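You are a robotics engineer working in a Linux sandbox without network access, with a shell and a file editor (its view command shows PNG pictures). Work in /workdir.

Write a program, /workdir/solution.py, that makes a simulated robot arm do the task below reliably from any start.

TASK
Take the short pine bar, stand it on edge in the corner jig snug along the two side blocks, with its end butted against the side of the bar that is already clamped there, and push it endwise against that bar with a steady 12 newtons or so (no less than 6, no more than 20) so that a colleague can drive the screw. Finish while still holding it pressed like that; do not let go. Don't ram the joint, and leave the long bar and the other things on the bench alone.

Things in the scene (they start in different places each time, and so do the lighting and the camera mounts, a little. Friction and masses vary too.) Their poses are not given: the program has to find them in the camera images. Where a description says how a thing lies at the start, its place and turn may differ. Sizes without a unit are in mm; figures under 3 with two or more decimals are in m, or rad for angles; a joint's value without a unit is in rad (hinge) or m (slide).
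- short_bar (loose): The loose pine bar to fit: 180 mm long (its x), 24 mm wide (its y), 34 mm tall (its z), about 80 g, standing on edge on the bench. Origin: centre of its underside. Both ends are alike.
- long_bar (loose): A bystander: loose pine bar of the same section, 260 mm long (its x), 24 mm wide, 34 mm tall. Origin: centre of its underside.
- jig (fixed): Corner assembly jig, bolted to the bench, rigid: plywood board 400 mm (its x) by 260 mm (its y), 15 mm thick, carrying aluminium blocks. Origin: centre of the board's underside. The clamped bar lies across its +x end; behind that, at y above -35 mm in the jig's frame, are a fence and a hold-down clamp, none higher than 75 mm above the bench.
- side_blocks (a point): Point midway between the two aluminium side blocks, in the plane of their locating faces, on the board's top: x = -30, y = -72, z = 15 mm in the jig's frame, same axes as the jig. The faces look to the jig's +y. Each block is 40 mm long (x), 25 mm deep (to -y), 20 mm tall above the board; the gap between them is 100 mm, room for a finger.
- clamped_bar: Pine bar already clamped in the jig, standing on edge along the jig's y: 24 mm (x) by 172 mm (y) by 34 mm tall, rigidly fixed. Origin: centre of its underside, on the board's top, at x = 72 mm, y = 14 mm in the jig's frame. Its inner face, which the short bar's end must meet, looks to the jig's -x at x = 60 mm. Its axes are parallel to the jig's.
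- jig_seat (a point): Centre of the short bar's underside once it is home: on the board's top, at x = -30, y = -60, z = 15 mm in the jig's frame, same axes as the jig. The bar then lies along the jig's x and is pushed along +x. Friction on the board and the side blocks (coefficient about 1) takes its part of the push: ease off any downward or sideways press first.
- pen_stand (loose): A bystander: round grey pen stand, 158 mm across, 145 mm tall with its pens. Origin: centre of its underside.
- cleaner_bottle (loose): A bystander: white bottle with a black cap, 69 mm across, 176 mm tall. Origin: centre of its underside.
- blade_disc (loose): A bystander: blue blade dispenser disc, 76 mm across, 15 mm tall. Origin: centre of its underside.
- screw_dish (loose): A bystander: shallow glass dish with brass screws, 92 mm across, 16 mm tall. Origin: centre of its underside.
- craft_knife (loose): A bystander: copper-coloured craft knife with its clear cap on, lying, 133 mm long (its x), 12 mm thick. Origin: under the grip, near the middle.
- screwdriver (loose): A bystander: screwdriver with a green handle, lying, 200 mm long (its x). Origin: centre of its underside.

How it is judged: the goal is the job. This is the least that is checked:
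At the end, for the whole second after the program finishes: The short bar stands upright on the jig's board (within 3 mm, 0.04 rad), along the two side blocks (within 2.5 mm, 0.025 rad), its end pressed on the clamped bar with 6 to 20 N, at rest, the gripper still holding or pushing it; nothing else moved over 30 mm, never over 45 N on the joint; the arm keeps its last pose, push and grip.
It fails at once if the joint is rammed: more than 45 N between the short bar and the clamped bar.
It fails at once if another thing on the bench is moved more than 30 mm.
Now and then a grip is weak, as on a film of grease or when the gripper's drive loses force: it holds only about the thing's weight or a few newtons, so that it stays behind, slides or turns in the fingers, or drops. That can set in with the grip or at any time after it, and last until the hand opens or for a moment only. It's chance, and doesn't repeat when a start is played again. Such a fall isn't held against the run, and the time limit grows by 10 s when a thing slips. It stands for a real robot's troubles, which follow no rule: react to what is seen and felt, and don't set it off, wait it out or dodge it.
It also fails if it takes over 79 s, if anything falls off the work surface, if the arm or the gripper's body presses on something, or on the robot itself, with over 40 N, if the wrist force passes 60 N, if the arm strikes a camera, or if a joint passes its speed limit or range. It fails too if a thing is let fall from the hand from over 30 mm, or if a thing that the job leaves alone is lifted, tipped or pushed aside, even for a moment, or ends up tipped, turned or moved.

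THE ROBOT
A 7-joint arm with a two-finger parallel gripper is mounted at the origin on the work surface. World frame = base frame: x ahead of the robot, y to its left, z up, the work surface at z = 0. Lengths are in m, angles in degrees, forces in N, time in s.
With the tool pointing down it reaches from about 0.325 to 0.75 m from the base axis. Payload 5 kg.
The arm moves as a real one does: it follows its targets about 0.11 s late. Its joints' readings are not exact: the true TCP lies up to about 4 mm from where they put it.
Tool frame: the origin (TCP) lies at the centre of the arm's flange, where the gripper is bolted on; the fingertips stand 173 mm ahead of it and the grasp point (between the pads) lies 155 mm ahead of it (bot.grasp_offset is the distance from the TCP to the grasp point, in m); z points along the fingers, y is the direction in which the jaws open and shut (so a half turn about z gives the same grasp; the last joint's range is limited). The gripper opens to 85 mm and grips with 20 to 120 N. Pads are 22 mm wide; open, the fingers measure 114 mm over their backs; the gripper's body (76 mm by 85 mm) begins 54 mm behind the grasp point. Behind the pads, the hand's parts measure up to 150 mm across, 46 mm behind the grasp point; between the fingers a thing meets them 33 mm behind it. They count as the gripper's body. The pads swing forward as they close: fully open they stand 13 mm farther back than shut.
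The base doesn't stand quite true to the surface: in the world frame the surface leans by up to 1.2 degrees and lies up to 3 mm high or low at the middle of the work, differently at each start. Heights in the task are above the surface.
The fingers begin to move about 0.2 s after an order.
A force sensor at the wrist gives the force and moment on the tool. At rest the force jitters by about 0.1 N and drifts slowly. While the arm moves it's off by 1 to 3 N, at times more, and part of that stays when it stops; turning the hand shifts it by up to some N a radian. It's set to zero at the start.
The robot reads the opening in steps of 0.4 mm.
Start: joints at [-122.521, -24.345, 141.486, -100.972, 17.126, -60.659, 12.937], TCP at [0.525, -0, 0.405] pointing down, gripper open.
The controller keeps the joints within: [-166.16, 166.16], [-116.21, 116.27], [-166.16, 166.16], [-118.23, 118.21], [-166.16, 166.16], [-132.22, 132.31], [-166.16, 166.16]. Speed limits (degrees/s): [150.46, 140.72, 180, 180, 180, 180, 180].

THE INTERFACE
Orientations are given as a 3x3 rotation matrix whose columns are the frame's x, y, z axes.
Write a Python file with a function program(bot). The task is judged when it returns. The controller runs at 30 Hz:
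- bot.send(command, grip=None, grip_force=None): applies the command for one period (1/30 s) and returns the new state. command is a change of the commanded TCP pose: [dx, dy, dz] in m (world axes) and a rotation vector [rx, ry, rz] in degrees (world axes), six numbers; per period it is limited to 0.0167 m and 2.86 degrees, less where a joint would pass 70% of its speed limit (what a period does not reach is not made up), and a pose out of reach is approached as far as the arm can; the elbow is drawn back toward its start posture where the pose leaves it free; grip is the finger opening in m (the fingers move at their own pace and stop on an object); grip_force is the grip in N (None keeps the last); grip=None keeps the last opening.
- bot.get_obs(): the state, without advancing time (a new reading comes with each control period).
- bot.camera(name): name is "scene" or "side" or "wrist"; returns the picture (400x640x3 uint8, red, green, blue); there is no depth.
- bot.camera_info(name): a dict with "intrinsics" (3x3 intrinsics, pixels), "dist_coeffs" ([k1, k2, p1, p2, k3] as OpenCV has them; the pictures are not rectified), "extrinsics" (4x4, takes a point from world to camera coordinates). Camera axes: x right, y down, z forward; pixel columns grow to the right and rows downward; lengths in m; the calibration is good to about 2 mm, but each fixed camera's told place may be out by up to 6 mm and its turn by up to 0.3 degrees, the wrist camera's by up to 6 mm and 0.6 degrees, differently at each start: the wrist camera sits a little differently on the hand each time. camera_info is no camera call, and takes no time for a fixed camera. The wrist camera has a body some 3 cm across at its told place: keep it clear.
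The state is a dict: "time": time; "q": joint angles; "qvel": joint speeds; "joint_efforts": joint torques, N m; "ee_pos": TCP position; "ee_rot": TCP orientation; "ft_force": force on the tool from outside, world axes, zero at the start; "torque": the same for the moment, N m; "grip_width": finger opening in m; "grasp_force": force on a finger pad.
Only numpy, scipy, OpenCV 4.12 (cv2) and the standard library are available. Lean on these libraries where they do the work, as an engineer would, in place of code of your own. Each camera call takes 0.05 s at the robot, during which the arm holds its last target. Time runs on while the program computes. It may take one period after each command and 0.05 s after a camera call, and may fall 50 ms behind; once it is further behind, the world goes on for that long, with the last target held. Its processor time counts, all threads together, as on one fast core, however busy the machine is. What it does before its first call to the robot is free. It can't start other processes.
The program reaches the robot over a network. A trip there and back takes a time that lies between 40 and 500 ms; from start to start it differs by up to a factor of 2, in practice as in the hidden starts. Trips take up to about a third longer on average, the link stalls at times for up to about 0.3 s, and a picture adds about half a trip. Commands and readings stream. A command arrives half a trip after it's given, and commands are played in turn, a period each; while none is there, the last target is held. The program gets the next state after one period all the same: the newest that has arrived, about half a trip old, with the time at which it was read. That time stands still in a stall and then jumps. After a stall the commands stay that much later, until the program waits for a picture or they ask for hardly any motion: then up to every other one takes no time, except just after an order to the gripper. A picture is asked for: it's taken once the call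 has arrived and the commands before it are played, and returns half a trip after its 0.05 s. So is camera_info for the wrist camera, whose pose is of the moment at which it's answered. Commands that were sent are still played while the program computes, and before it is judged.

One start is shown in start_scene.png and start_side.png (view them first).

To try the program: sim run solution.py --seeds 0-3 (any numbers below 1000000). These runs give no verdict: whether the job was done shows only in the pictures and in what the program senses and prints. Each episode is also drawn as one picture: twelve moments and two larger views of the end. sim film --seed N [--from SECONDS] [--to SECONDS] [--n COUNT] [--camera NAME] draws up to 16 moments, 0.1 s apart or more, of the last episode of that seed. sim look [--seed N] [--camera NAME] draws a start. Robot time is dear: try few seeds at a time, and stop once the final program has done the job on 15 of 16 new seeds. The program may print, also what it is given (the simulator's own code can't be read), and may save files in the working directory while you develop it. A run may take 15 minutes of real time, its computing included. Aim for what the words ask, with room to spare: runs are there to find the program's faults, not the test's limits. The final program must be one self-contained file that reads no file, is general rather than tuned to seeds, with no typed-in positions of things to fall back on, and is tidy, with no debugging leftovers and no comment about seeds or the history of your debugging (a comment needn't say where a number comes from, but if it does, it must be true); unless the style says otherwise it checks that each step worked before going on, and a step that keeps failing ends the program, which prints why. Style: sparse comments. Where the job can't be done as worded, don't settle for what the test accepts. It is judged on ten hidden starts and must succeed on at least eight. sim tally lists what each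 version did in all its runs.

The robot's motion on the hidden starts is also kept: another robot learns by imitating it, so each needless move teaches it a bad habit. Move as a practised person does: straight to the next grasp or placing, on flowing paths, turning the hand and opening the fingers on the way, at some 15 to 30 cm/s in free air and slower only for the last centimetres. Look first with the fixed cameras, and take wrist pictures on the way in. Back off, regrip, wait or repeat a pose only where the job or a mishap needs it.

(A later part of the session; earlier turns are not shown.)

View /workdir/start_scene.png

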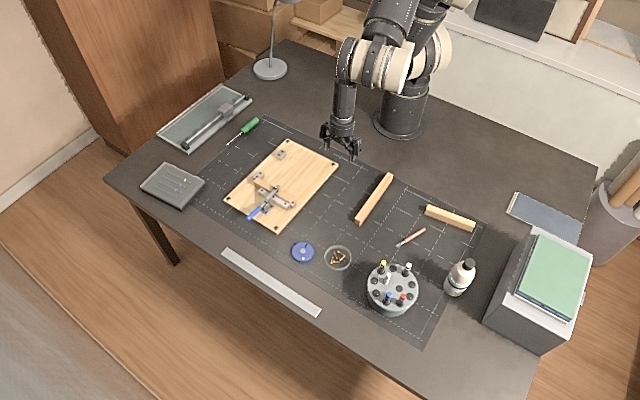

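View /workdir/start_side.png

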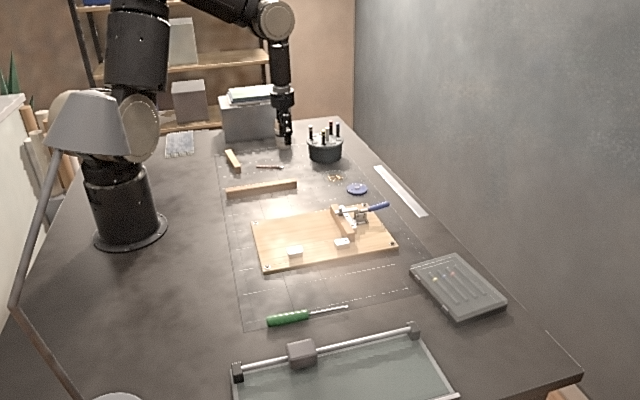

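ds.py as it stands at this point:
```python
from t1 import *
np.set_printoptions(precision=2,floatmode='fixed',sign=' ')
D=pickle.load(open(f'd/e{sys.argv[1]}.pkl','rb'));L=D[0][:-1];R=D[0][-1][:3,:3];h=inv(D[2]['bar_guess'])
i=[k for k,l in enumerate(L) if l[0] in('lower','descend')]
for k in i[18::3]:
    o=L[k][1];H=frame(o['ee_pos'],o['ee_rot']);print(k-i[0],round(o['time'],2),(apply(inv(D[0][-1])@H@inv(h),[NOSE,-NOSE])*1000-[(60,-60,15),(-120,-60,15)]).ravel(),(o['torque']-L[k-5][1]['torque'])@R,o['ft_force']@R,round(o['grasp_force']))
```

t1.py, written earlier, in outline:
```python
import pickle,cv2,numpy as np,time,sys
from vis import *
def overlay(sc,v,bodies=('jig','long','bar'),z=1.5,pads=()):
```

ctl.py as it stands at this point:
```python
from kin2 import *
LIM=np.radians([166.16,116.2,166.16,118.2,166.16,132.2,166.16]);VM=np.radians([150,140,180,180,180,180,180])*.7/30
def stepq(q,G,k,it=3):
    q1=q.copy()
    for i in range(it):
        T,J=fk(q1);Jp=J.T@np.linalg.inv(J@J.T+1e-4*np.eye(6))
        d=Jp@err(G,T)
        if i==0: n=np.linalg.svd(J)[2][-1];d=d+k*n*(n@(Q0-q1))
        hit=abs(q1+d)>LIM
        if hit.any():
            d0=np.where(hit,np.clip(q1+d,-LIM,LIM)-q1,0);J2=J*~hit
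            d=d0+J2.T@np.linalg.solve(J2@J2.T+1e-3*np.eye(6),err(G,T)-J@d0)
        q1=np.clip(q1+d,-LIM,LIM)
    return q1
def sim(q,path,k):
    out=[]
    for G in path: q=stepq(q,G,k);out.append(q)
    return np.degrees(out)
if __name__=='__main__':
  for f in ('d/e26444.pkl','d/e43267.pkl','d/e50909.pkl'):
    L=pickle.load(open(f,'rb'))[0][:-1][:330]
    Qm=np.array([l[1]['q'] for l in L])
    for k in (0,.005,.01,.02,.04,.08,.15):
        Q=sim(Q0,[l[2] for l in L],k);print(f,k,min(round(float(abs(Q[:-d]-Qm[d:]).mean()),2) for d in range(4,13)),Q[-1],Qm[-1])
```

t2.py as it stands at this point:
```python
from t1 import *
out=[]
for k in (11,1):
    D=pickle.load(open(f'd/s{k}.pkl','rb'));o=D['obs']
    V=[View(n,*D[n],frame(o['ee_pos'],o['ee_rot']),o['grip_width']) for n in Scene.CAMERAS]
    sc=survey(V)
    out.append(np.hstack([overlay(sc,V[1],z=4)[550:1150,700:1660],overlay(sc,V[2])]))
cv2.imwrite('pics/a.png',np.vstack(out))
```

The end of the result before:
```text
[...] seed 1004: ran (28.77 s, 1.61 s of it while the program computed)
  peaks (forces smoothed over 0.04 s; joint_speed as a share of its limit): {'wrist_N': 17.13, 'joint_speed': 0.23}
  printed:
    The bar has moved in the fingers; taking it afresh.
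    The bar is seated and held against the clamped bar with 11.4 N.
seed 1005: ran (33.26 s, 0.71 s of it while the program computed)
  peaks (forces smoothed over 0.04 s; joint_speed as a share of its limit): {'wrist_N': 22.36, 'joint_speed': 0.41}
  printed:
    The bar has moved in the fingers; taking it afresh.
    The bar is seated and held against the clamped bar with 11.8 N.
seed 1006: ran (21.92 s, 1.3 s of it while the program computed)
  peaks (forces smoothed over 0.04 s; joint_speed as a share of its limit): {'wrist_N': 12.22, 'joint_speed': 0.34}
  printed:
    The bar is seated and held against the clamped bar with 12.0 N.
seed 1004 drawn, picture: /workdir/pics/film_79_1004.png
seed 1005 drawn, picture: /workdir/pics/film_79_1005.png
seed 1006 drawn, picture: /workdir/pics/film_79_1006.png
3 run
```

```bash
cd /workdir; sim film --seed 1004 --from 9 --to 20 --n 12 --camera wrist; cat vis.py arm.py dev.py > e1.py; sim run e1.py --seeds 1004,1005 | tee o1.txt; for k in $(grep -h "log " o1.txt | awk '{print $2}'); do python ds.py $k | sed -n '7,24p'; echo; done
```

```text
picture: /workdir/pics/part_6_1004.png
seed 1004: ran (21.93 s, 0.83 s of it while the program computed)
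  peaks (forces smoothed over 0.04 s; joint_speed as a share of its limit): {'wrist_N': 16.79, 'joint_speed': 0.23}
  printed:
    log 39234
    touch 14.4 [-3.    2.2   0.96 -3.    2.2   0.86] [-0.98 -0.2   3.3 ] [-0.04 -0.05  0.  ]
    touch 16.5 [-3.    0.17  0.96 -3.    0.09  0.87] [-0.58  5.97 -0.03] [ 0.07 -0.06  0.07]
    press 19.3 [ 1.64 -0.28  0.96  1.64 -0.37  0.87] [-11.57   0.99   1.52] [ 0.02 -0.24  0.08]
    The bar is seated and held against the clamped bar with 11.6 N.
    after [-11.17   1.48   0.48] [-11.67   0.96   0.42] [-11.17   1.48   0.85]
    qmax [163.  53. 162. 112.  34.  61.  24.] {'find_short_bar': 2, 'grasp': 3, 'close': 19, 'carry': 11, 'descend': 2, 'seat_bar': 1, 'touch': 17, 'press': 11, 'after': 12}
seed 1005: ran (22.47 s, 0.38 s of it while the program computed)
  peaks (forces smoothed over 0.04 s; joint_speed as a share of its limit): {'wrist_N': 12.05, 'joint_speed': 0.41}
  printed:
    log 56604
    touch 14.2 [-3.    2.2   1.03 -3.    2.2   1.94] [-0.11 -0.33  1.61] [0.02 0.   0.  ]
    touch 16.7 [-3.   -0.24  1.04 -3.   -0.26  1.95] [-0.58  8.4  -1.6 ] [0.19 0.12 0.05]
    press 19.8 [ 1.29 -0.5   1.16  1.29 -0.53  2.07] [-11.82   1.05   2.16] [ 0.01 -0.09  0.11]
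    The bar is seated and held against the clamped bar with 11.8 N.
    after [-12.44   1.15   0.83] [-12.52   1.01   0.79] [-12.03   1.52   1.3 ]
    qmax [166.  60. 163. 112.  42.  61.  90.] {'find_short_bar': 2, 'grasp': 3, 'close': 6, 'carry': 3, 'descend': 2, 'seat_bar': 1, 'touch': 12, 'press': 12, 'after': 13}
seed 1004 drawn, picture: /workdir/pics/film_81_1004.png
seed 1005 drawn, picture: /workdir/pics/film_81_1005.png
2 run
36 9.83 [-8.36  6.72  9.35 -6.99  6.83 31.49] [-0.02  0.04  0.00] [ 0.33 -0.15 -1.88] 20
39 9.96 [-8.35  5.85  4.33 -6.99  5.93 26.43] [ 0.01  0.00 -0.00] [-0.00 -0.38 -1.61] 20
42 10.05 [-7.37  6.12  3.52 -6.07  6.07 25.17] [ 0.01 -0.00 -0.00] [ 0.02  0.01 -1.16] 20
45 10.14 [-6.62  6.31  3.48 -5.36  6.19 24.77] [ 0.01  0.01  0.00] [ 0.03  0.08 -1.13] 20
48 10.24 [-6.33  6.37  3.44 -5.08  6.23 24.58] [-0.00  0.01 -0.00] [-0.01 -0.27 -0.92] 20
51 10.35 [-6.42  6.28  3.24 -5.17  6.15 24.42] [ 0.01  0.00 -0.00] [ 0.06 -0.02 -0.91] 20
54 10.43 [-6.63  6.16  2.94 -5.37  6.05 24.22] [ 0.00  0.00 -0.00] [-0.01  0.11 -0.81] 20
57 10.52 [-6.87  6.06  2.62 -5.59  5.98 24.01] [ 0.00 -0.00 -0.00] [ 0.05 -0.05 -0.61] 20
60 10.65 [-5.99  5.83  2.28 -4.79  5.64 23.04] [ 0.01 -0.01  0.01] [ 0.26  0.55 -1.04] 20
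63 10.73 [-6.42  5.20  1.39 -5.35  5.11 21.00] [ 0.00 -0.01 -0.01] [ 0.30  0.22 -0.88] 20
66 10.86 [-6.39  4.49  1.07 -5.68  4.49 17.10] [-0.02  0.05 -0.00] [-0.09  0.16 -1.16] 20
69 10.96 [-5.26  4.45  1.94 -4.86  4.41 13.88] [-0.00  0.02 -0.00] [-0.02  0.19 -0.88] 20
72 11.05 [-4.08  4.46  2.88 -3.89  4.36 11.11] [-0.00  0.03 -0.00] [-0.13  0.32 -0.81] 20
75 11.15 [-3.35  4.22  3.55 -3.28  4.13  8.59] [ 0.01  0.03 -0.00] [ 0.14 -0.32 -0.80] 20
78 11.24 [-3.03  3.65  3.55 -3.01  3.60  6.38] [ 0.01  0.01 -0.00] [-0.09 -0.04 -0.59] 20
81 11.34 [-3.27  3.14  3.10 -3.26  3.14  4.46] [ 0.00  0.03  0.01] [-0.13  0.04 -0.91] 20
84 11.45 [-3.32  2.81  2.81 -3.32  2.82  3.29] [ 0.00  0.02  0.00] [-0.01  0.01 -1.22] 20

36 9.69 [-8.20  6.72  5.86 -6.82  6.66 28.11] [-0.01  0.01  0.01] [ 0.24  0.22 -0.94] 20
39 9.78 [-7.16  6.38  5.07 -5.85  6.33 26.71] [-0.00 -0.00 -0.00] [-0.19 -0.02 -0.65] 20
42 9.9 [-6.23  6.24  4.62 -4.99  6.15 25.75] [-0.02 -0.02 -0.00] [-0.20  0.12 -0.62] 20
45 10.01 [-6.20  6.23  4.18 -4.96  6.12 25.30] [-0.01  0.01  0.01] [-0.29  0.34 -0.57] 20
48 10.08 [-6.41  6.17  3.85 -5.15  6.07 25.06] [-0.01 -0.00  0.01] [-0.29  0.35 -0.77] 20
51 10.19 [-6.67  6.09  3.47 -5.40  6.00 24.82] [ 0.01 -0.00  0.01] [-0.03  0.06 -0.66] 20
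54 10.31 [-6.89  6.00  3.23 -5.60  5.93 24.67] [ 0.00  0.01  0.00] [ 0.02  0.25 -0.48] 20
57 10.4 [-6.72  5.96  3.17 -5.45  5.86 24.52] [ 0.01  0.02 -0.00] [-0.08  0.21 -0.68] 20
60 10.5 [-5.61  5.87  2.97 -4.47  5.56 23.22] [ 0.00 -0.02 -0.01] [-0.09  0.22 -0.77] 20
63 10.59 [-5.90  5.65  2.31 -4.98  5.37 20.48] [ 0.00  0.03  0.01] [-0.12 -0.13 -1.13] 20
66 10.7 [-5.70  4.99  2.47 -5.14  4.89 16.77] [-0.00  0.06  0.00] [-0.23  0.41 -0.84] 20
69 10.8 [-4.69  4.29  3.26 -4.40  4.31 13.44] [ 0.01  0.01 -0.01] [-0.40 -0.13 -0.90] 20
72 10.89 [-3.96  3.73  3.75 -3.83  3.82 10.54] [-0.02  0.03  0.01] [-0.18  0.32 -0.87] 20
75 10.98 [-3.62  3.20  3.92 -3.57  3.37  8.04] [ 0.00  0.04 -0.00] [-0.60  0.13 -0.73] 20
78 11.09 [-3.23  2.85  4.13 -3.22  3.02  5.98] [ 0.01  0.03 -0.00] [-0.37 -0.02 -1.06] 20
81 11.2 [-2.96  2.82  4.10 -2.96  2.90  4.67] [-0.00  0.02  0.00] [-0.14  0.39 -0.80] 20
```

View /workdir/pics/part_6_1004.png

```bash
cd /workdir; python - <<'E'
from t1 import *
L=pickle.load(open('d/e56604.pkl','rb'))[0][:-1]
for l in L[::25]: print(l[0],np.round(l[1]['q']))
print(np.min([l[1]['q'][0] for l in L]));T=L[-2][2];w=apply(T,WRIST);print(np.hypot(*w[:2]),np.degrees(np.arctan2(w[1],w[0])))
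E
```

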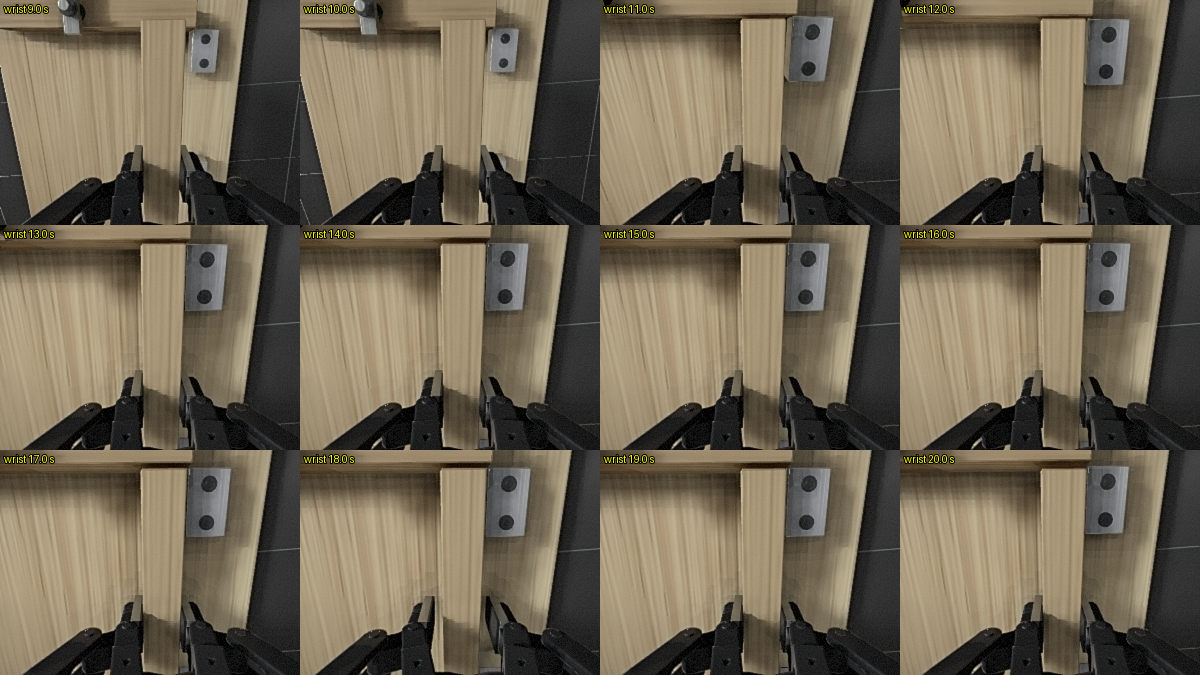

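```text
find_short_bar [-123.  -24.  141. -101.   17.  -61.   13.]
find_short_bar [-122.  -32.  140.  -97.   24.  -59.   27.]
find_short_bar [-122.  -53.  138.  -82.   39.  -60.   74.]
grasp [-125.  -54.  144.  -80.   36.  -57.   86.]
close [-128.  -60.  151.  -81.   35.  -48.   87.]
carry [-128.  -59.  153.  -81.   33.  -48.   89.]
carry [-130.  -46.  153.  -90.   26.  -50.   77.]
carry [-149.  -33.  162. -110.   17.  -39.   28.]
carry [-165.  -34.  158. -112.   21.  -39.  -24.]
descend [-165.  -41.  155. -105.   23.  -44.  -28.]
descend [-165.  -49.  153. -103.   29.  -43.  -34.]
descend [-166.  -48.  152. -106.   36.  -38.  -41.]
touch [-166.  -48.  151. -107.   40.  -35.  -46.]
touch [-166.  -49.  151. -107.   41.  -35.  -46.]
touch [-166.  -49.  151. -107.   41.  -35.  -46.]
touch [-165.  -49.  151. -107.   41.  -36.  -46.]
touch [-165.  -49.  150. -107.   41.  -36.  -47.]
touch [-166.  -50.  150. -107.   42.  -36.  -47.]
touch [-166.  -50.  150. -107.   42.  -36.  -48.]
press [-165.  -50.  150. -106.   42.  -36.  -47.]
press [-165.  -50.  150. -106.   42.  -37.  -47.]
press [-165.  -50.  150. -106.   42.  -37.  -47.]
after [-165.  -50.  150. -106.   42.  -37.  -47.]
after [-165.  -50.  150. -106.   42.  -37.  -47.]
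-165.67001222346536
0.5241875131479122 -34.39923542350193
```

```bash
cd /workdir; cat vis.py arm.py | cmp - solution.py; sim run solution.py --seeds 1007-1010 | grep -v "printed:"
```

```text
seed 1007: ran (19.47 s, 0.96 s of it while the program computed)
  peaks (forces smoothed over 0.04 s; joint_speed as a share of its limit): {'wrist_N': 12.92, 'joint_speed': 0.31}
    The bar is seated and held against the clamped bar with 12.3 N.
seed 1008: ran (21.6 s, 1.02 s of it while the program computed)
  peaks (forces smoothed over 0.04 s; joint_speed as a share of its limit): {'wrist_N': 11.64, 'joint_speed': 0.51}
    The bar is seated and held against the clamped bar with 11.5 N.
seed 1009: ran (29.97 s, 0.88 s of it while the program computed)
  peaks (forces smoothed over 0.04 s; joint_speed as a share of its limit): {'wrist_N': 15.0, 'joint_speed': 0.22}
    The bar has moved in the fingers; taking it afresh.
    The bar is seated and held against the clamped bar with 12.1 N.
seed 1010: ran (29.14 s, 0.64 s of it while the program computed)
  peaks (forces smoothed over 0.04 s; joint_speed as a share of its limit): {'wrist_N': 18.25, 'joint_speed': 0.21}
    The bar has moved in the fingers; taking it afresh.
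    The bar is seated and held against the clamped bar with 11.8 N.
seed 1007 drawn, picture: /workdir/pics/film_85_1007.png
seed 1008 drawn, picture: /workdir/pics/film_85_1008.png
seed 1009 drawn, picture: /workdir/pics/film_85_1009.png
seed 1010 drawn, picture: /workdir/pics/film_85_1010.png
4 run
```

```bash
cd /workdir; sim run solution.py --seeds 1011-1014 | grep -v "printed:"; cat > ends.py <<'E'
import cv2,sys,numpy as np
ims=[cv2.imread(f)[675:,:600] for f in sys.argv[1:]]
for im,f in zip(ims,sys.argv[1:]): cv2.putText(im,f[-8:-4],(10,60),0,1,(0,0,255),2)
ims=[cv2.resize(i,None,fx=.8,fy=.8) for i in ims]
while len(ims)%4: ims.append(ims[0]*0)
cv2.imwrite('pics/a.png',np.vstack([np.hstack(ims[i:i+4]) for i in range(0,len(ims),4)]))
E
python ends.py pics/film_79_100[456].png pics/film_85_*.png $(ls -t pics/film_*_101[1-4].png | sort)
```

View /workdir/pics/a.png

```text
seed 1011: ran (23.02 s, 1.15 s of it while the program computed)
  peaks (forces smoothed over 0.04 s; joint_speed as a share of its limit): {'wrist_N': 19.79, 'joint_speed': 0.25}
    The bar is seated and held against the clamped bar with 12.7 N.
seed 1012: ran (22.78 s, 1.07 s of it while the program computed)
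  peaks (forces smoothed over 0.04 s; joint_speed as a share of its limit): {'wrist_N': 22.23, 'joint_speed': 0.37}
    The bar is seated and held against the clamped bar with 12.1 N.
seed 1013: ran (18.35 s, 1.23 s of it while the program computed)
  peaks (forces smoothed over 0.04 s; joint_speed as a share of its limit): {'wrist_N': 10.47, 'joint_speed': 0.73}
    Stopped: the arm cannot reach the work.
seed 1014: ran (23.29 s, 0.82 s of it while the program computed)
  peaks (forces smoothed over 0.04 s; joint_speed as a share of its limit): {'wrist_N': 15.18, 'joint_speed': 0.23}
    The bar is seated and held against the clamped bar with 12.2 N.
seed 1011 drawn, picture: /workdir/pics/film_89_1011.png
seed 1012 drawn, picture: /workdir/pics/film_89_1012.png
seed 1013 drawn, picture: /workdir/pics/film_89_1013.png
seed 1014 drawn, picture: /workdir/pics/film_89_1014.png
4 run
```

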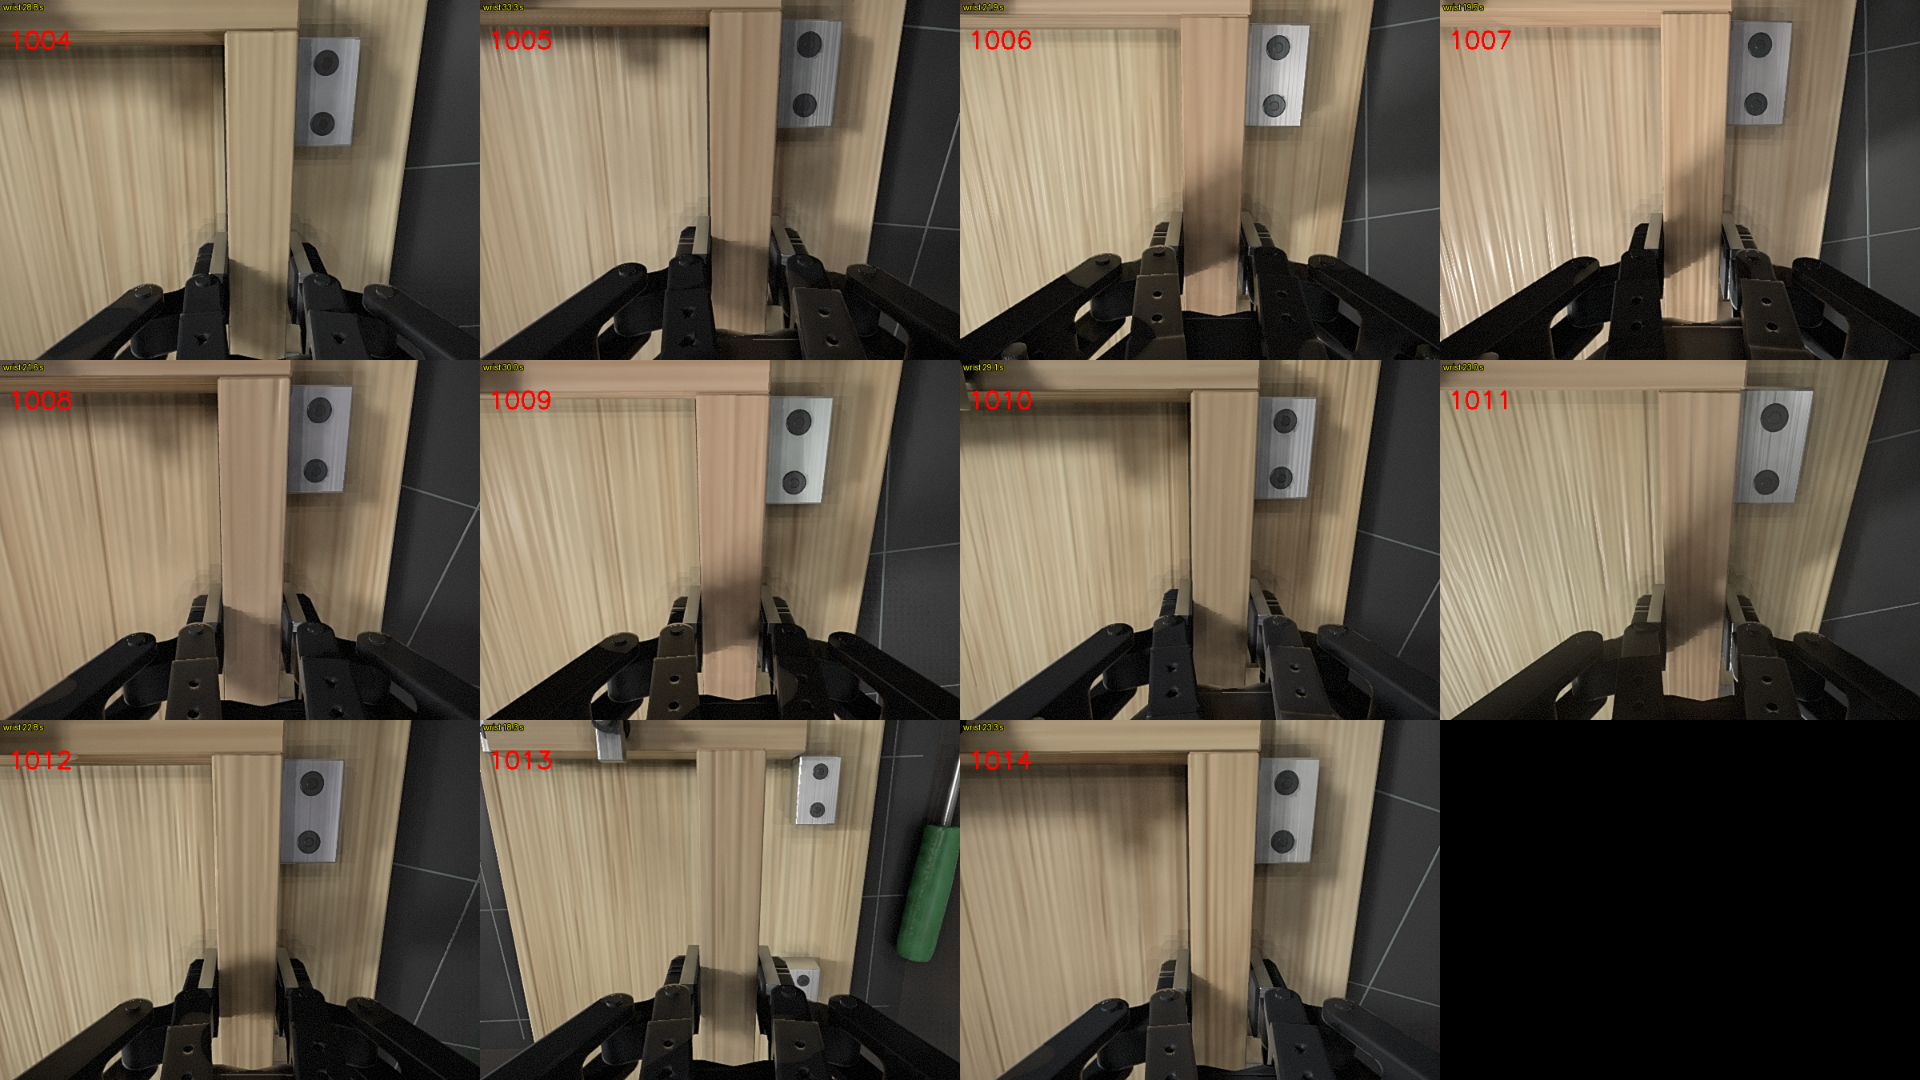

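```bash
cd /workdir; sim run e1.py --seeds 1013 | tee o1.txt; k=$(grep -h "log " o1.txt | awk '{print $2}'); python - $k <<'E'
from t1 import *
D=pickle.load(open(f'd/e{sys.argv[1]}.pkl','rb'));L=D[0][:-1]
s=D[0][-1]@frame(SEAT);print(np.hypot(*s[:2,3])*1000,np.degrees(np.arctan2(s[1,3],s[0,3])),np.degrees(heading(s)),D[3][:3,3]*1000)
for l in L[60::10]:
    w=apply(l[2],WRIST);print(l[0],round(l[1]['time'],1),np.round(l[1]['q']),np.array([np.hypot(*w[:2])*1000,np.degrees(np.arctan2(w[1],w[0])),l[2][2,3]*1000]),(l[1]['ee_pos']-l[2][:3,3])*1000)
E
```

```text
seed 1013: ran (18.89 s, 0.44 s of it while the program computed)
  peaks (forces smoothed over 0.04 s; joint_speed as a share of its limit): {'wrist_N': 16.45, 'joint_speed': 0.73}
  printed:
    log 648
    Stopped: the arm cannot reach the work.
    after [ 0.1  -0.37 -0.63] [-0.13 -0.6  -0.69] [ 0.17 -0.14 -0.3 ]
    qmax [166.  70. 163. 101.  68. 100.  68.] {'find_short_bar': 4, 'grasp': 5, 'close': 21, 'carry': 17, 'after': 1}
seed 1013 drawn, picture: /workdir/pics/film_90_1013.png
1 run
600.3676479384173 -43.22877941312813 -1.8243229431847738 [ -2.    0.  184.1]
find_short_bar 3.2 [-115.  -43.  163.  -87.   16.  -53.  -42.] [611.9  28.5 283. ] [-1.5 -2.6 -1.4]
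grasp 3.9 [-114.  -43.  161.  -87.   17.  -53.  -43.] [613.6  28.5 276.5] [-1.9 -0.4  6.6]
grasp 4.2 [-114.  -45.  161.  -87.   18.  -51.  -45.] [614.3  28.5 236.4] [-0.   0.9 34.1]
grasp 4.5 [-114.  -50.  161.  -88.   21.  -46.  -46.] [614.3  28.5 195.6] [-0.4 -0.4 26.6]
grasp 4.9 [-115.  -52.  162.  -88.   22.  -44.  -48.] [614.3  28.5 184.9] [ 0.5  0.9 15.6]
close 5.2 [-115.  -54.  162.  -88.   23.  -43.  -48.] [614.3  28.5 184.6] [-0.6 -0.7 -0.9]
close 5.5 [-115.  -54.  162.  -88.   23.  -42.  -48.] [614.3  28.5 185.6] [ 0.4 -0.2  0.1]
carry 5.9 [-115.  -54.  161.  -88.   24.  -43.  -49.] [614.2  28.4 207.6] [  0.2   0.3 -21.8]
carry 6.2 [-114.  -52.  160.  -88.   24.  -45.  -48.] [609.2  27.5 282.5] [ -0.8  10.4 -81.7]
carry 6.5 [-112.  -46.  156.  -87.   24.  -52.  -44.] [591.1  23.6 359.9] [ -1.7  48.6 -88. ]
carry 6.9 [-111.  -37.  150.  -88.   22.  -60.  -40.] [566.3  17.7 422.1] [  2.1  71.1 -66. ]
carry 7.2 [-111.  -30.  144.  -89.   20.  -67.  -38.] [539.5  10.5 473.2] [  9.1  79.6 -52.5]
carry 7.6 [-112.  -22.  139.  -91.   16.  -73.  -36.] [513.    2.4 516.3] [ 18.2  80.9 -43.2]
carry 7.9 [-112.  -15.  134.  -92.   12.  -78.  -34.] [488.1  -6.5 552.7] [ 30.7  87.9 -40.8]
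carry 8.2 [-109.   -3.  129.  -94.    3.  -85.  -28.] [466.2 -16.4 582.4] [ 39.   79.  -30.7]
carry 8.5 [-114.    9.  137.  -94.   -4.  -92.  -21.] [450.  -27.1 603.5] [ 52.9  86.6 -24.4]
carry 8.9 [-127.   13.  144.  -93.   -6.  -97.  -20.] [444.  -38.6 610.7] [59.9 81.6 -9.5]
carry 9.2 [-138.   15.  146.  -93.   -7. -100.  -23.] [459.  -49.3 589.1] [54.4 80.  22. ]
carry 9.6 [-148.   13.  141.  -94.   -7.  -96.  -31.] [500.7 -53.7 522.3] [ 3.9 60.1 71.7]
carry 9.9 [-151.   -4.  121.  -95.    6.  -83.  -51.] [539.8 -51.2 445.5] [-48.7  27.3  96.7]
carry 10.2 [-166.  -30.  120.  -93.   28.  -74.  -65.] [568.1 -46.7 371.9] [-61.1   2.7  96.5]
carry 10.5 [-166.  -47.  116.  -93.   44.  -71.  -68.] [585.  -42.9 299.3] [-51.9  -0.4  98.7]
carry 10.9 [-166.  -57.  119.  -92.   54.  -66.  -63.] [587.3 -42.2 268.2] [-12.5  13.2  51.7]
carry 11.6 [-166.  -65.  116.  -92.   63.  -66.  -66.] [587.4 -42.2 266.5] [-3.5 17.8 15.4]
carry 11.9 [-166.  -65.  116.  -92.   63.  -66.  -66.] [587.4 -42.2 266.5] [-3.9 17.6 13.7]
carry 12.2 [-166.  -65.  116.  -92.   63.  -66.  -66.] [587.4 -42.2 266.5] [-4.1 17.6 13.4]
carry 12.6 [-166.  -65.  115.  -92.   64.  -67.  -67.] [577.4 -41.5 275.4] [-0.4  7.1  5.4]
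carry 12.9 [-166.  -69.  113.  -92.   67.  -69.  -68.] [586.1 -42.1 267.6] [-2.5 15.8  2.6]
carry 13.2 [-166.  -69.  113.  -92.   68.  -68.  -68.] [587.4 -42.2 266.5] [-0.3 16.8  3.2]
carry 13.8 [-166.  -70.  112.  -92.   68.  -68.  -68.] [587.4 -42.2 266.5] [-0.5 16.5  1.7]
carry 14.1 [-166.  -70.  112.  -92.   68.  -68.  -68.] [587.4 -42.2 266.5] [-0.4 16.5  1.8]
carry 14.4 [-166.  -70.  112.  -92.   68.  -68.  -68.] [577.1 -41.2 267.9] [-0.1  3.7  0.4]
carry 14.8 [-166.  -70.  112.  -92.   68.  -68.  -68.] [585.6 -42.  266.8] [-0.4 14.4  1.6]
carry 15.1 [-166.  -70.  112.  -92.   68.  -68.  -68.] [587.4 -42.2 266.5] [-0.4 16.4  1.8]
carry 15.7 [-166.  -70.  112.  -92.   68.  -68.  -68.] [587.4 -42.2 266.5] [-0.6 16.4  1.8]
carry 16.0 [-166.  -70.  112.  -92.   68.  -68.  -68.] [587.4 -42.2 266.5] [-0.6 16.4  1.8]
after 16.4 [-166.  -70.  113.  -92.   68.  -68.  -68.] [574.  -40.8 268.2] [-0.   0.1 -0.1]
after 16.7 [-166.  -70.  113.  -92.   68.  -68.  -68.] [574.  -40.8 268.2] [-0.   0.1 -0.1]
after 17.0 [-166.  -70.  113.  -92.   68.  -68.  -68.] [574.  -40.8 268.2] [-0.   0.1 -0.1]
```

```bash
cd /workdir; cat > sw4.py <<'E'
from ctl import *
for f,n in (('d/e648.pkl',330),('d/e35096.pkl',400),('d/e56604.pkl',330)):
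    L=pickle.load(open(f,'rb'))[0][:-1][:n]
    Qm=np.array([l[1]['q'] for l in L])
    for k in (0,.003,.006,.01,.015,.02,.03,.05,.08):
        Q=sim(Q0,[l[2] for l in L],k);print(f,k,min(round(float(abs(Q[:-d]-Qm[d:]).mean()),2) for d in range(4,13)),Q[-1],Qm[-1],abs(np.diff(Q,axis=0)).max().round(1))
L=pickle.load(open('d/e35096.pkl','rb'))[0][:-1]
for l in L[150:400:10]:
    w=apply(l[2],WRIST);print(l[0],round(l[1]['time'],1),np.round(l[1]['q']),np.array([np.hypot(*w[:2])*1000,np.degrees(np.arctan2(w[1],w[0])),l[2][2,3]*1000]),(l[1]['ee_pos']-l[2][:3,3])*1000)
E
python sw4.py; cat sw2.py | head -30
```

```text
d/e648.pkl 0 15.7 [ -89.   49.   83. -108.  -51.  -74.   11.] [-166.  -69.  113.  -92.   67.  -69.  -68.] 2.8
d/e648.pkl 0.003 15.68 [ -88.   48.   80. -107.  -50.  -72.   10.] [-166.  -69.  113.  -92.   67.  -69.  -68.] 2.8
d/e648.pkl 0.006 15.7 [ -88.   47.   80. -107.  -49.  -72.    9.] [-166.  -69.  113.  -92.   67.  -69.  -68.] 2.8
d/e648.pkl 0.01 15.76 [ -88.   47.   79. -107.  -49.  -72.    9.] [-166.  -69.  113.  -92.   67.  -69.  -68.] 2.9
d/e648.pkl 0.015 15.83 [ -88.   47.   80. -107.  -49.  -72.    9.] [-166.  -69.  113.  -92.   67.  -69.  -68.] 3.1
d/e648.pkl 0.02 15.88 [ -88.   47.   80. -107.  -49.  -72.    9.] [-166.  -69.  113.  -92.   67.  -69.  -68.] 3.4
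d/e648.pkl 0.03 15.94 [ -88.   47.   80. -107.  -49.  -72.    9.] [-166.  -69.  113.  -92.   67.  -69.  -68.] 3.7
d/e648.pkl 0.05 15.98 [ -88.   47.   80. -107.  -49.  -72.    9.] [-166.  -69.  113.  -92.   67.  -69.  -68.] 4.3
d/e648.pkl 0.08 15.97 [ -88.   47.   80. -107.  -49.  -72.    9.] [-166.  -69.  113.  -92.   67.  -69.  -68.] 5.0
d/e35096.pkl 0 5.52 [ -93.   57.   82. -117.  -62.  -69.   30.] [ -86.   49.   69. -115.  -55.  -58.   24.] 1.8
d/e35096.pkl 0.003 4.53 [ -91.   54.   78. -116.  -60.  -65.   28.] [ -86.   49.   69. -115.  -55.  -58.   24.] 1.5
d/e35096.pkl 0.006 3.51 [ -89.   52.   74. -116.  -58.  -62.   27.] [ -86.   49.   69. -115.  -55.  -58.   24.] 1.8
d/e35096.pkl 0.01 2.93 [ -88.   52.   73. -116.  -57.  -61.   26.] [ -86.   49.   69. -115.  -55.  -58.   24.] 2.1
d/e35096.pkl 0.015 2.72 [ -88.   51.   73. -116.  -57.  -61.   26.] [ -86.   49.   69. -115.  -55.  -58.   24.] 2.5
d/e35096.pkl 0.02 2.7 [ -88.   51.   73. -116.  -57.  -61.   26.] [ -86.   49.   69. -115.  -55.  -58.   24.] 2.9
d/e35096.pkl 0.03 2.8 [ -88.   51.   73. -116.  -57.  -61.   26.] [ -86.   49.   69. -115.  -55.  -58.   24.] 3.7
d/e35096.pkl 0.05 3.01 [ -88.   51.   73. -115.  -57.  -61.   26.] [ -86.   49.   69. -115.  -55.  -58.   24.] 5.4
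d/e35096.pkl 0.08 3.2 [ -88.   51.   73. -115.  -57.  -61.   26.] [ -86.   49.   69. -115.  -55.  -58.   24.] 8.0
d/e56604.pkl 0 3.75 [-166.  -48.  152. -108.   39.  -35.  -45.] [-166.  -49.  151. -107.   41.  -35.  -46.] 2.0
d/e56604.pkl 0.003 3.59 [-166.  -48.  152. -108.   39.  -35.  -45.] [-166.  -49.  151. -107.   41.  -35.  -46.] 2.0
d/e56604.pkl 0.006 3.48 [-166.  -48.  152. -108.   39.  -35.  -45.] [-166.  -49.  151. -107.   41.  -35.  -46.] 2.0
d/e56604.pkl 0.01 3.39 [-166.  -48.  152. -108.   39.  -35.  -45.] [-166.  -49.  151. -107.   41.  -35.  -46.] 2.0
d/e56604.pkl 0.015 3.32 [-166.  -48.  152. -108.   39.  -35.  -45.] [-166.  -49.  151. -107.   41.  -35.  -46.] 2.0
d/e56604.pkl 0.02 3.29 [-166.  -48.  152. -108.   39.  -35.  -45.] [-166.  -49.  151. -107.   41.  -35.  -46.] 2.0
d/e56604.pkl 0.03 3.26 [-166.  -48.  152. -108.   39.  -35.  -45.] [-166.  -49.  151. -107.   41.  -35.  -46.] 2.0
d/e56604.pkl 0.05 3.26 [-166.  -48.  152. -108.   39.  -35.  -45.] [-166.  -49.  151. -107.   41.  -35.  -46.] 2.1
d/e56604.pkl 0.08 3.27 [-166.  -48.  152. -108.   39.  -35.  -45.] [-166.  -49.  151. -107.   41.  -35.  -46.] 2.1
carry 6.7 [ -94.  -34.  151. -108.   24.  -43.  -19.] [504.  30. 367.] [-14.  44. -77.]
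carry 7.0 [ -91.  -25.  142. -108.   19.  -53.  -14.] [488.  23. 430.] [-14.  64. -62.]
carry 7.3 [ -88.  -15.  133. -108.   13.  -62.  -10.] [471.  14. 481.] [ -7.  74. -52.]
carry 7.6 [ -82.   -0.  126. -108.   -0.  -72.    0.] [454.   5. 524.] [  3.  82. -46.]
carry 8.0 [ -94.   12.  140. -106.   -6.  -82.    8.] [440.  -5. 560.] [ 15.  83. -37.]
carry 8.3 [-106.   15.  146. -102.   -7.  -89.    8.] [429. -17. 588.] [ 29.  92. -33.]
carry 8.6 [-118.   17.  150.  -99.   -8.  -96.    5.] [424. -28. 607.] [ 39.  82. -19.]
carry 9.0 [-129.   19.  151.  -96.   -8. -100.    1.] [428. -40. 609.] [48. 77. -3.]
carry 9.3 [-139.   20.  150.  -96.   -9. -101.   -5.] [449. -51. 578.] [44. 74. 31.]
carry 9.6 [-147.   18.  144.  -98.   -9.  -96.  -13.] [486. -54. 503.] [-3. 50. 82.]
carry 10.0 [-141.    8.  119. -103.   -7.  -81.  -24.] [515. -50. 424.] [-53.   0.  89.]
carry 10.3 [-114.   22.   98. -109.  -21.  -76.   -9.] [534. -46. 348.] [-45. -11.  83.]
carry 10.6 [-100.   31.   88. -113.  -32.  -70.    7.] [543. -43. 281.] [-29. -13.  75.]
carry 11.0 [ -91.   38.   80. -115.  -41.  -64.   18.] [543. -42. 264.] [-4.  3. 23.]
carry 11.6 [ -90.   39.   77. -116.  -43.  -62.   21.] [543. -42. 264.] [-2.  1.  7.]
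carry 12.0 [ -90.   39.   77. -116.  -43.  -62.   21.] [543. -42. 264.] [-2.  2.  7.]
carry 12.3 [ -90.   39.   77. -116.  -43.  -62.   21.] [541. -42. 270.] [-0.  0.  0.]
carry 12.6 [ -90.   39.   77. -116.  -44.  -62.   21.] [542. -42. 266.] [-1.  1.  4.]
carry 13.0 [ -89.   40.   76. -116.  -44.  -62.   22.] [543. -42. 264.] [-0.  1.  1.]
lower 13.6 [ -89.   40.   76. -115.  -45.  -62.   22.] [544. -42. 261.] [-0.  1.  2.]
lower 13.9 [ -89.   41.   76. -115.  -45.  -62.   22.] [547. -43. 242.] [ 0.  4. 18.]
lower 14.2 [ -88.   44.   73. -115.  -49.  -61.   23.] [552. -44. 211.] [ 0.  6. 26.]
lower 14.6 [ -87.   48.   70. -115.  -53.  -59.   24.] [554. -44. 194.] [-0.  3. 10.]
lower 14.9 [ -86.   49.   69. -115.  -55.  -58.   24.] [555. -44. 192.] [0. 0. 2.]
touch 15.3 [ -86.   49.   69. -115.  -55.  -58.   24.] [555. -44. 191.] [ 0. -0.  1.]
from sw import *
exec(open('arm.py').read().split('class Arm')[0])
def over_the_top(start, goal, top, inner):
    def polar(T): return np.array([np.hypot(*T[:2, 3]), np.arctan2(T[1, 3], T[0, 3]), T[2, 3]])
    a, b = polar(start), polar(goal)
    up=np.array([0,0,1.])
    knots = [a, a + 0.15*up, (inner, a[1]*0.7+b[1]*0.3, top), (inner, a[1]*0.2+b[1]*.8, top), (inner+.05, b[1], top), b+0.1*up, b]
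    r, bearing, z = BPoly(np.array(knots)[:, None], [0, 1])(np.linspace(0, 1, 200)).T
    P = np.stack([r * np.cos(bearing), r * np.sin(bearing), z], 1)
    arc = np.append(0, np.cumsum(np.linalg.norm(np.diff(P, axis=0), axis=1)))
    turn = rotvec(goal[:3, :3] @ start[:3, :3].T)
    return [frame([np.interp(s * arc[-1], arc, c) for c in P.T], rot(s * turn) @ start[:3, :3]) for s in ease(arc[-1], 0.27, 0.8)]
def trial(a):
    res=[]
    for k,B,C in ((0.003,(.515,37,.18),(.555,-43.7)),(.03,(.6,18,.18),(.6,-38)),(.01,(.49,10,.18),(.52,-44.5)),(.01,(.6,43,.18),(.6,-38))):
        B=pose(pol(*B),50);E=pose(pol(*C,.2),-10);H=frame((-.007,.024,.07))@E
        p0=plan(pose((.525,0,.405),0),B);p1=over_the_top(B,H,*a)
        path=p0+p1+plan(H,E,.1);Q=sim(Q0,path,k)
        e=max(np.linalg.norm(err(G,fk(np.radians(q))[0])[:3]) for G,q in zip(path[::3],Q[::3]))
        res.append((Q[-1,:4],e*1000,abs(np.diff(Q,axis=0)).max(),len(p1)/30,max(p[2,3] for p in p1)))
    return a,res
if __name__=='__main__':
  for a,res in Pool(4).map(trial,[(z,r) for z in (.56,.62,.68,.74) for r in (.22,.28,.34)]):
    print(a,*[f"{q} e{e:.0f} v{v:.1f} t{t:.1f} z{z:.2f}|" for q,e,v,t,z in res])
```

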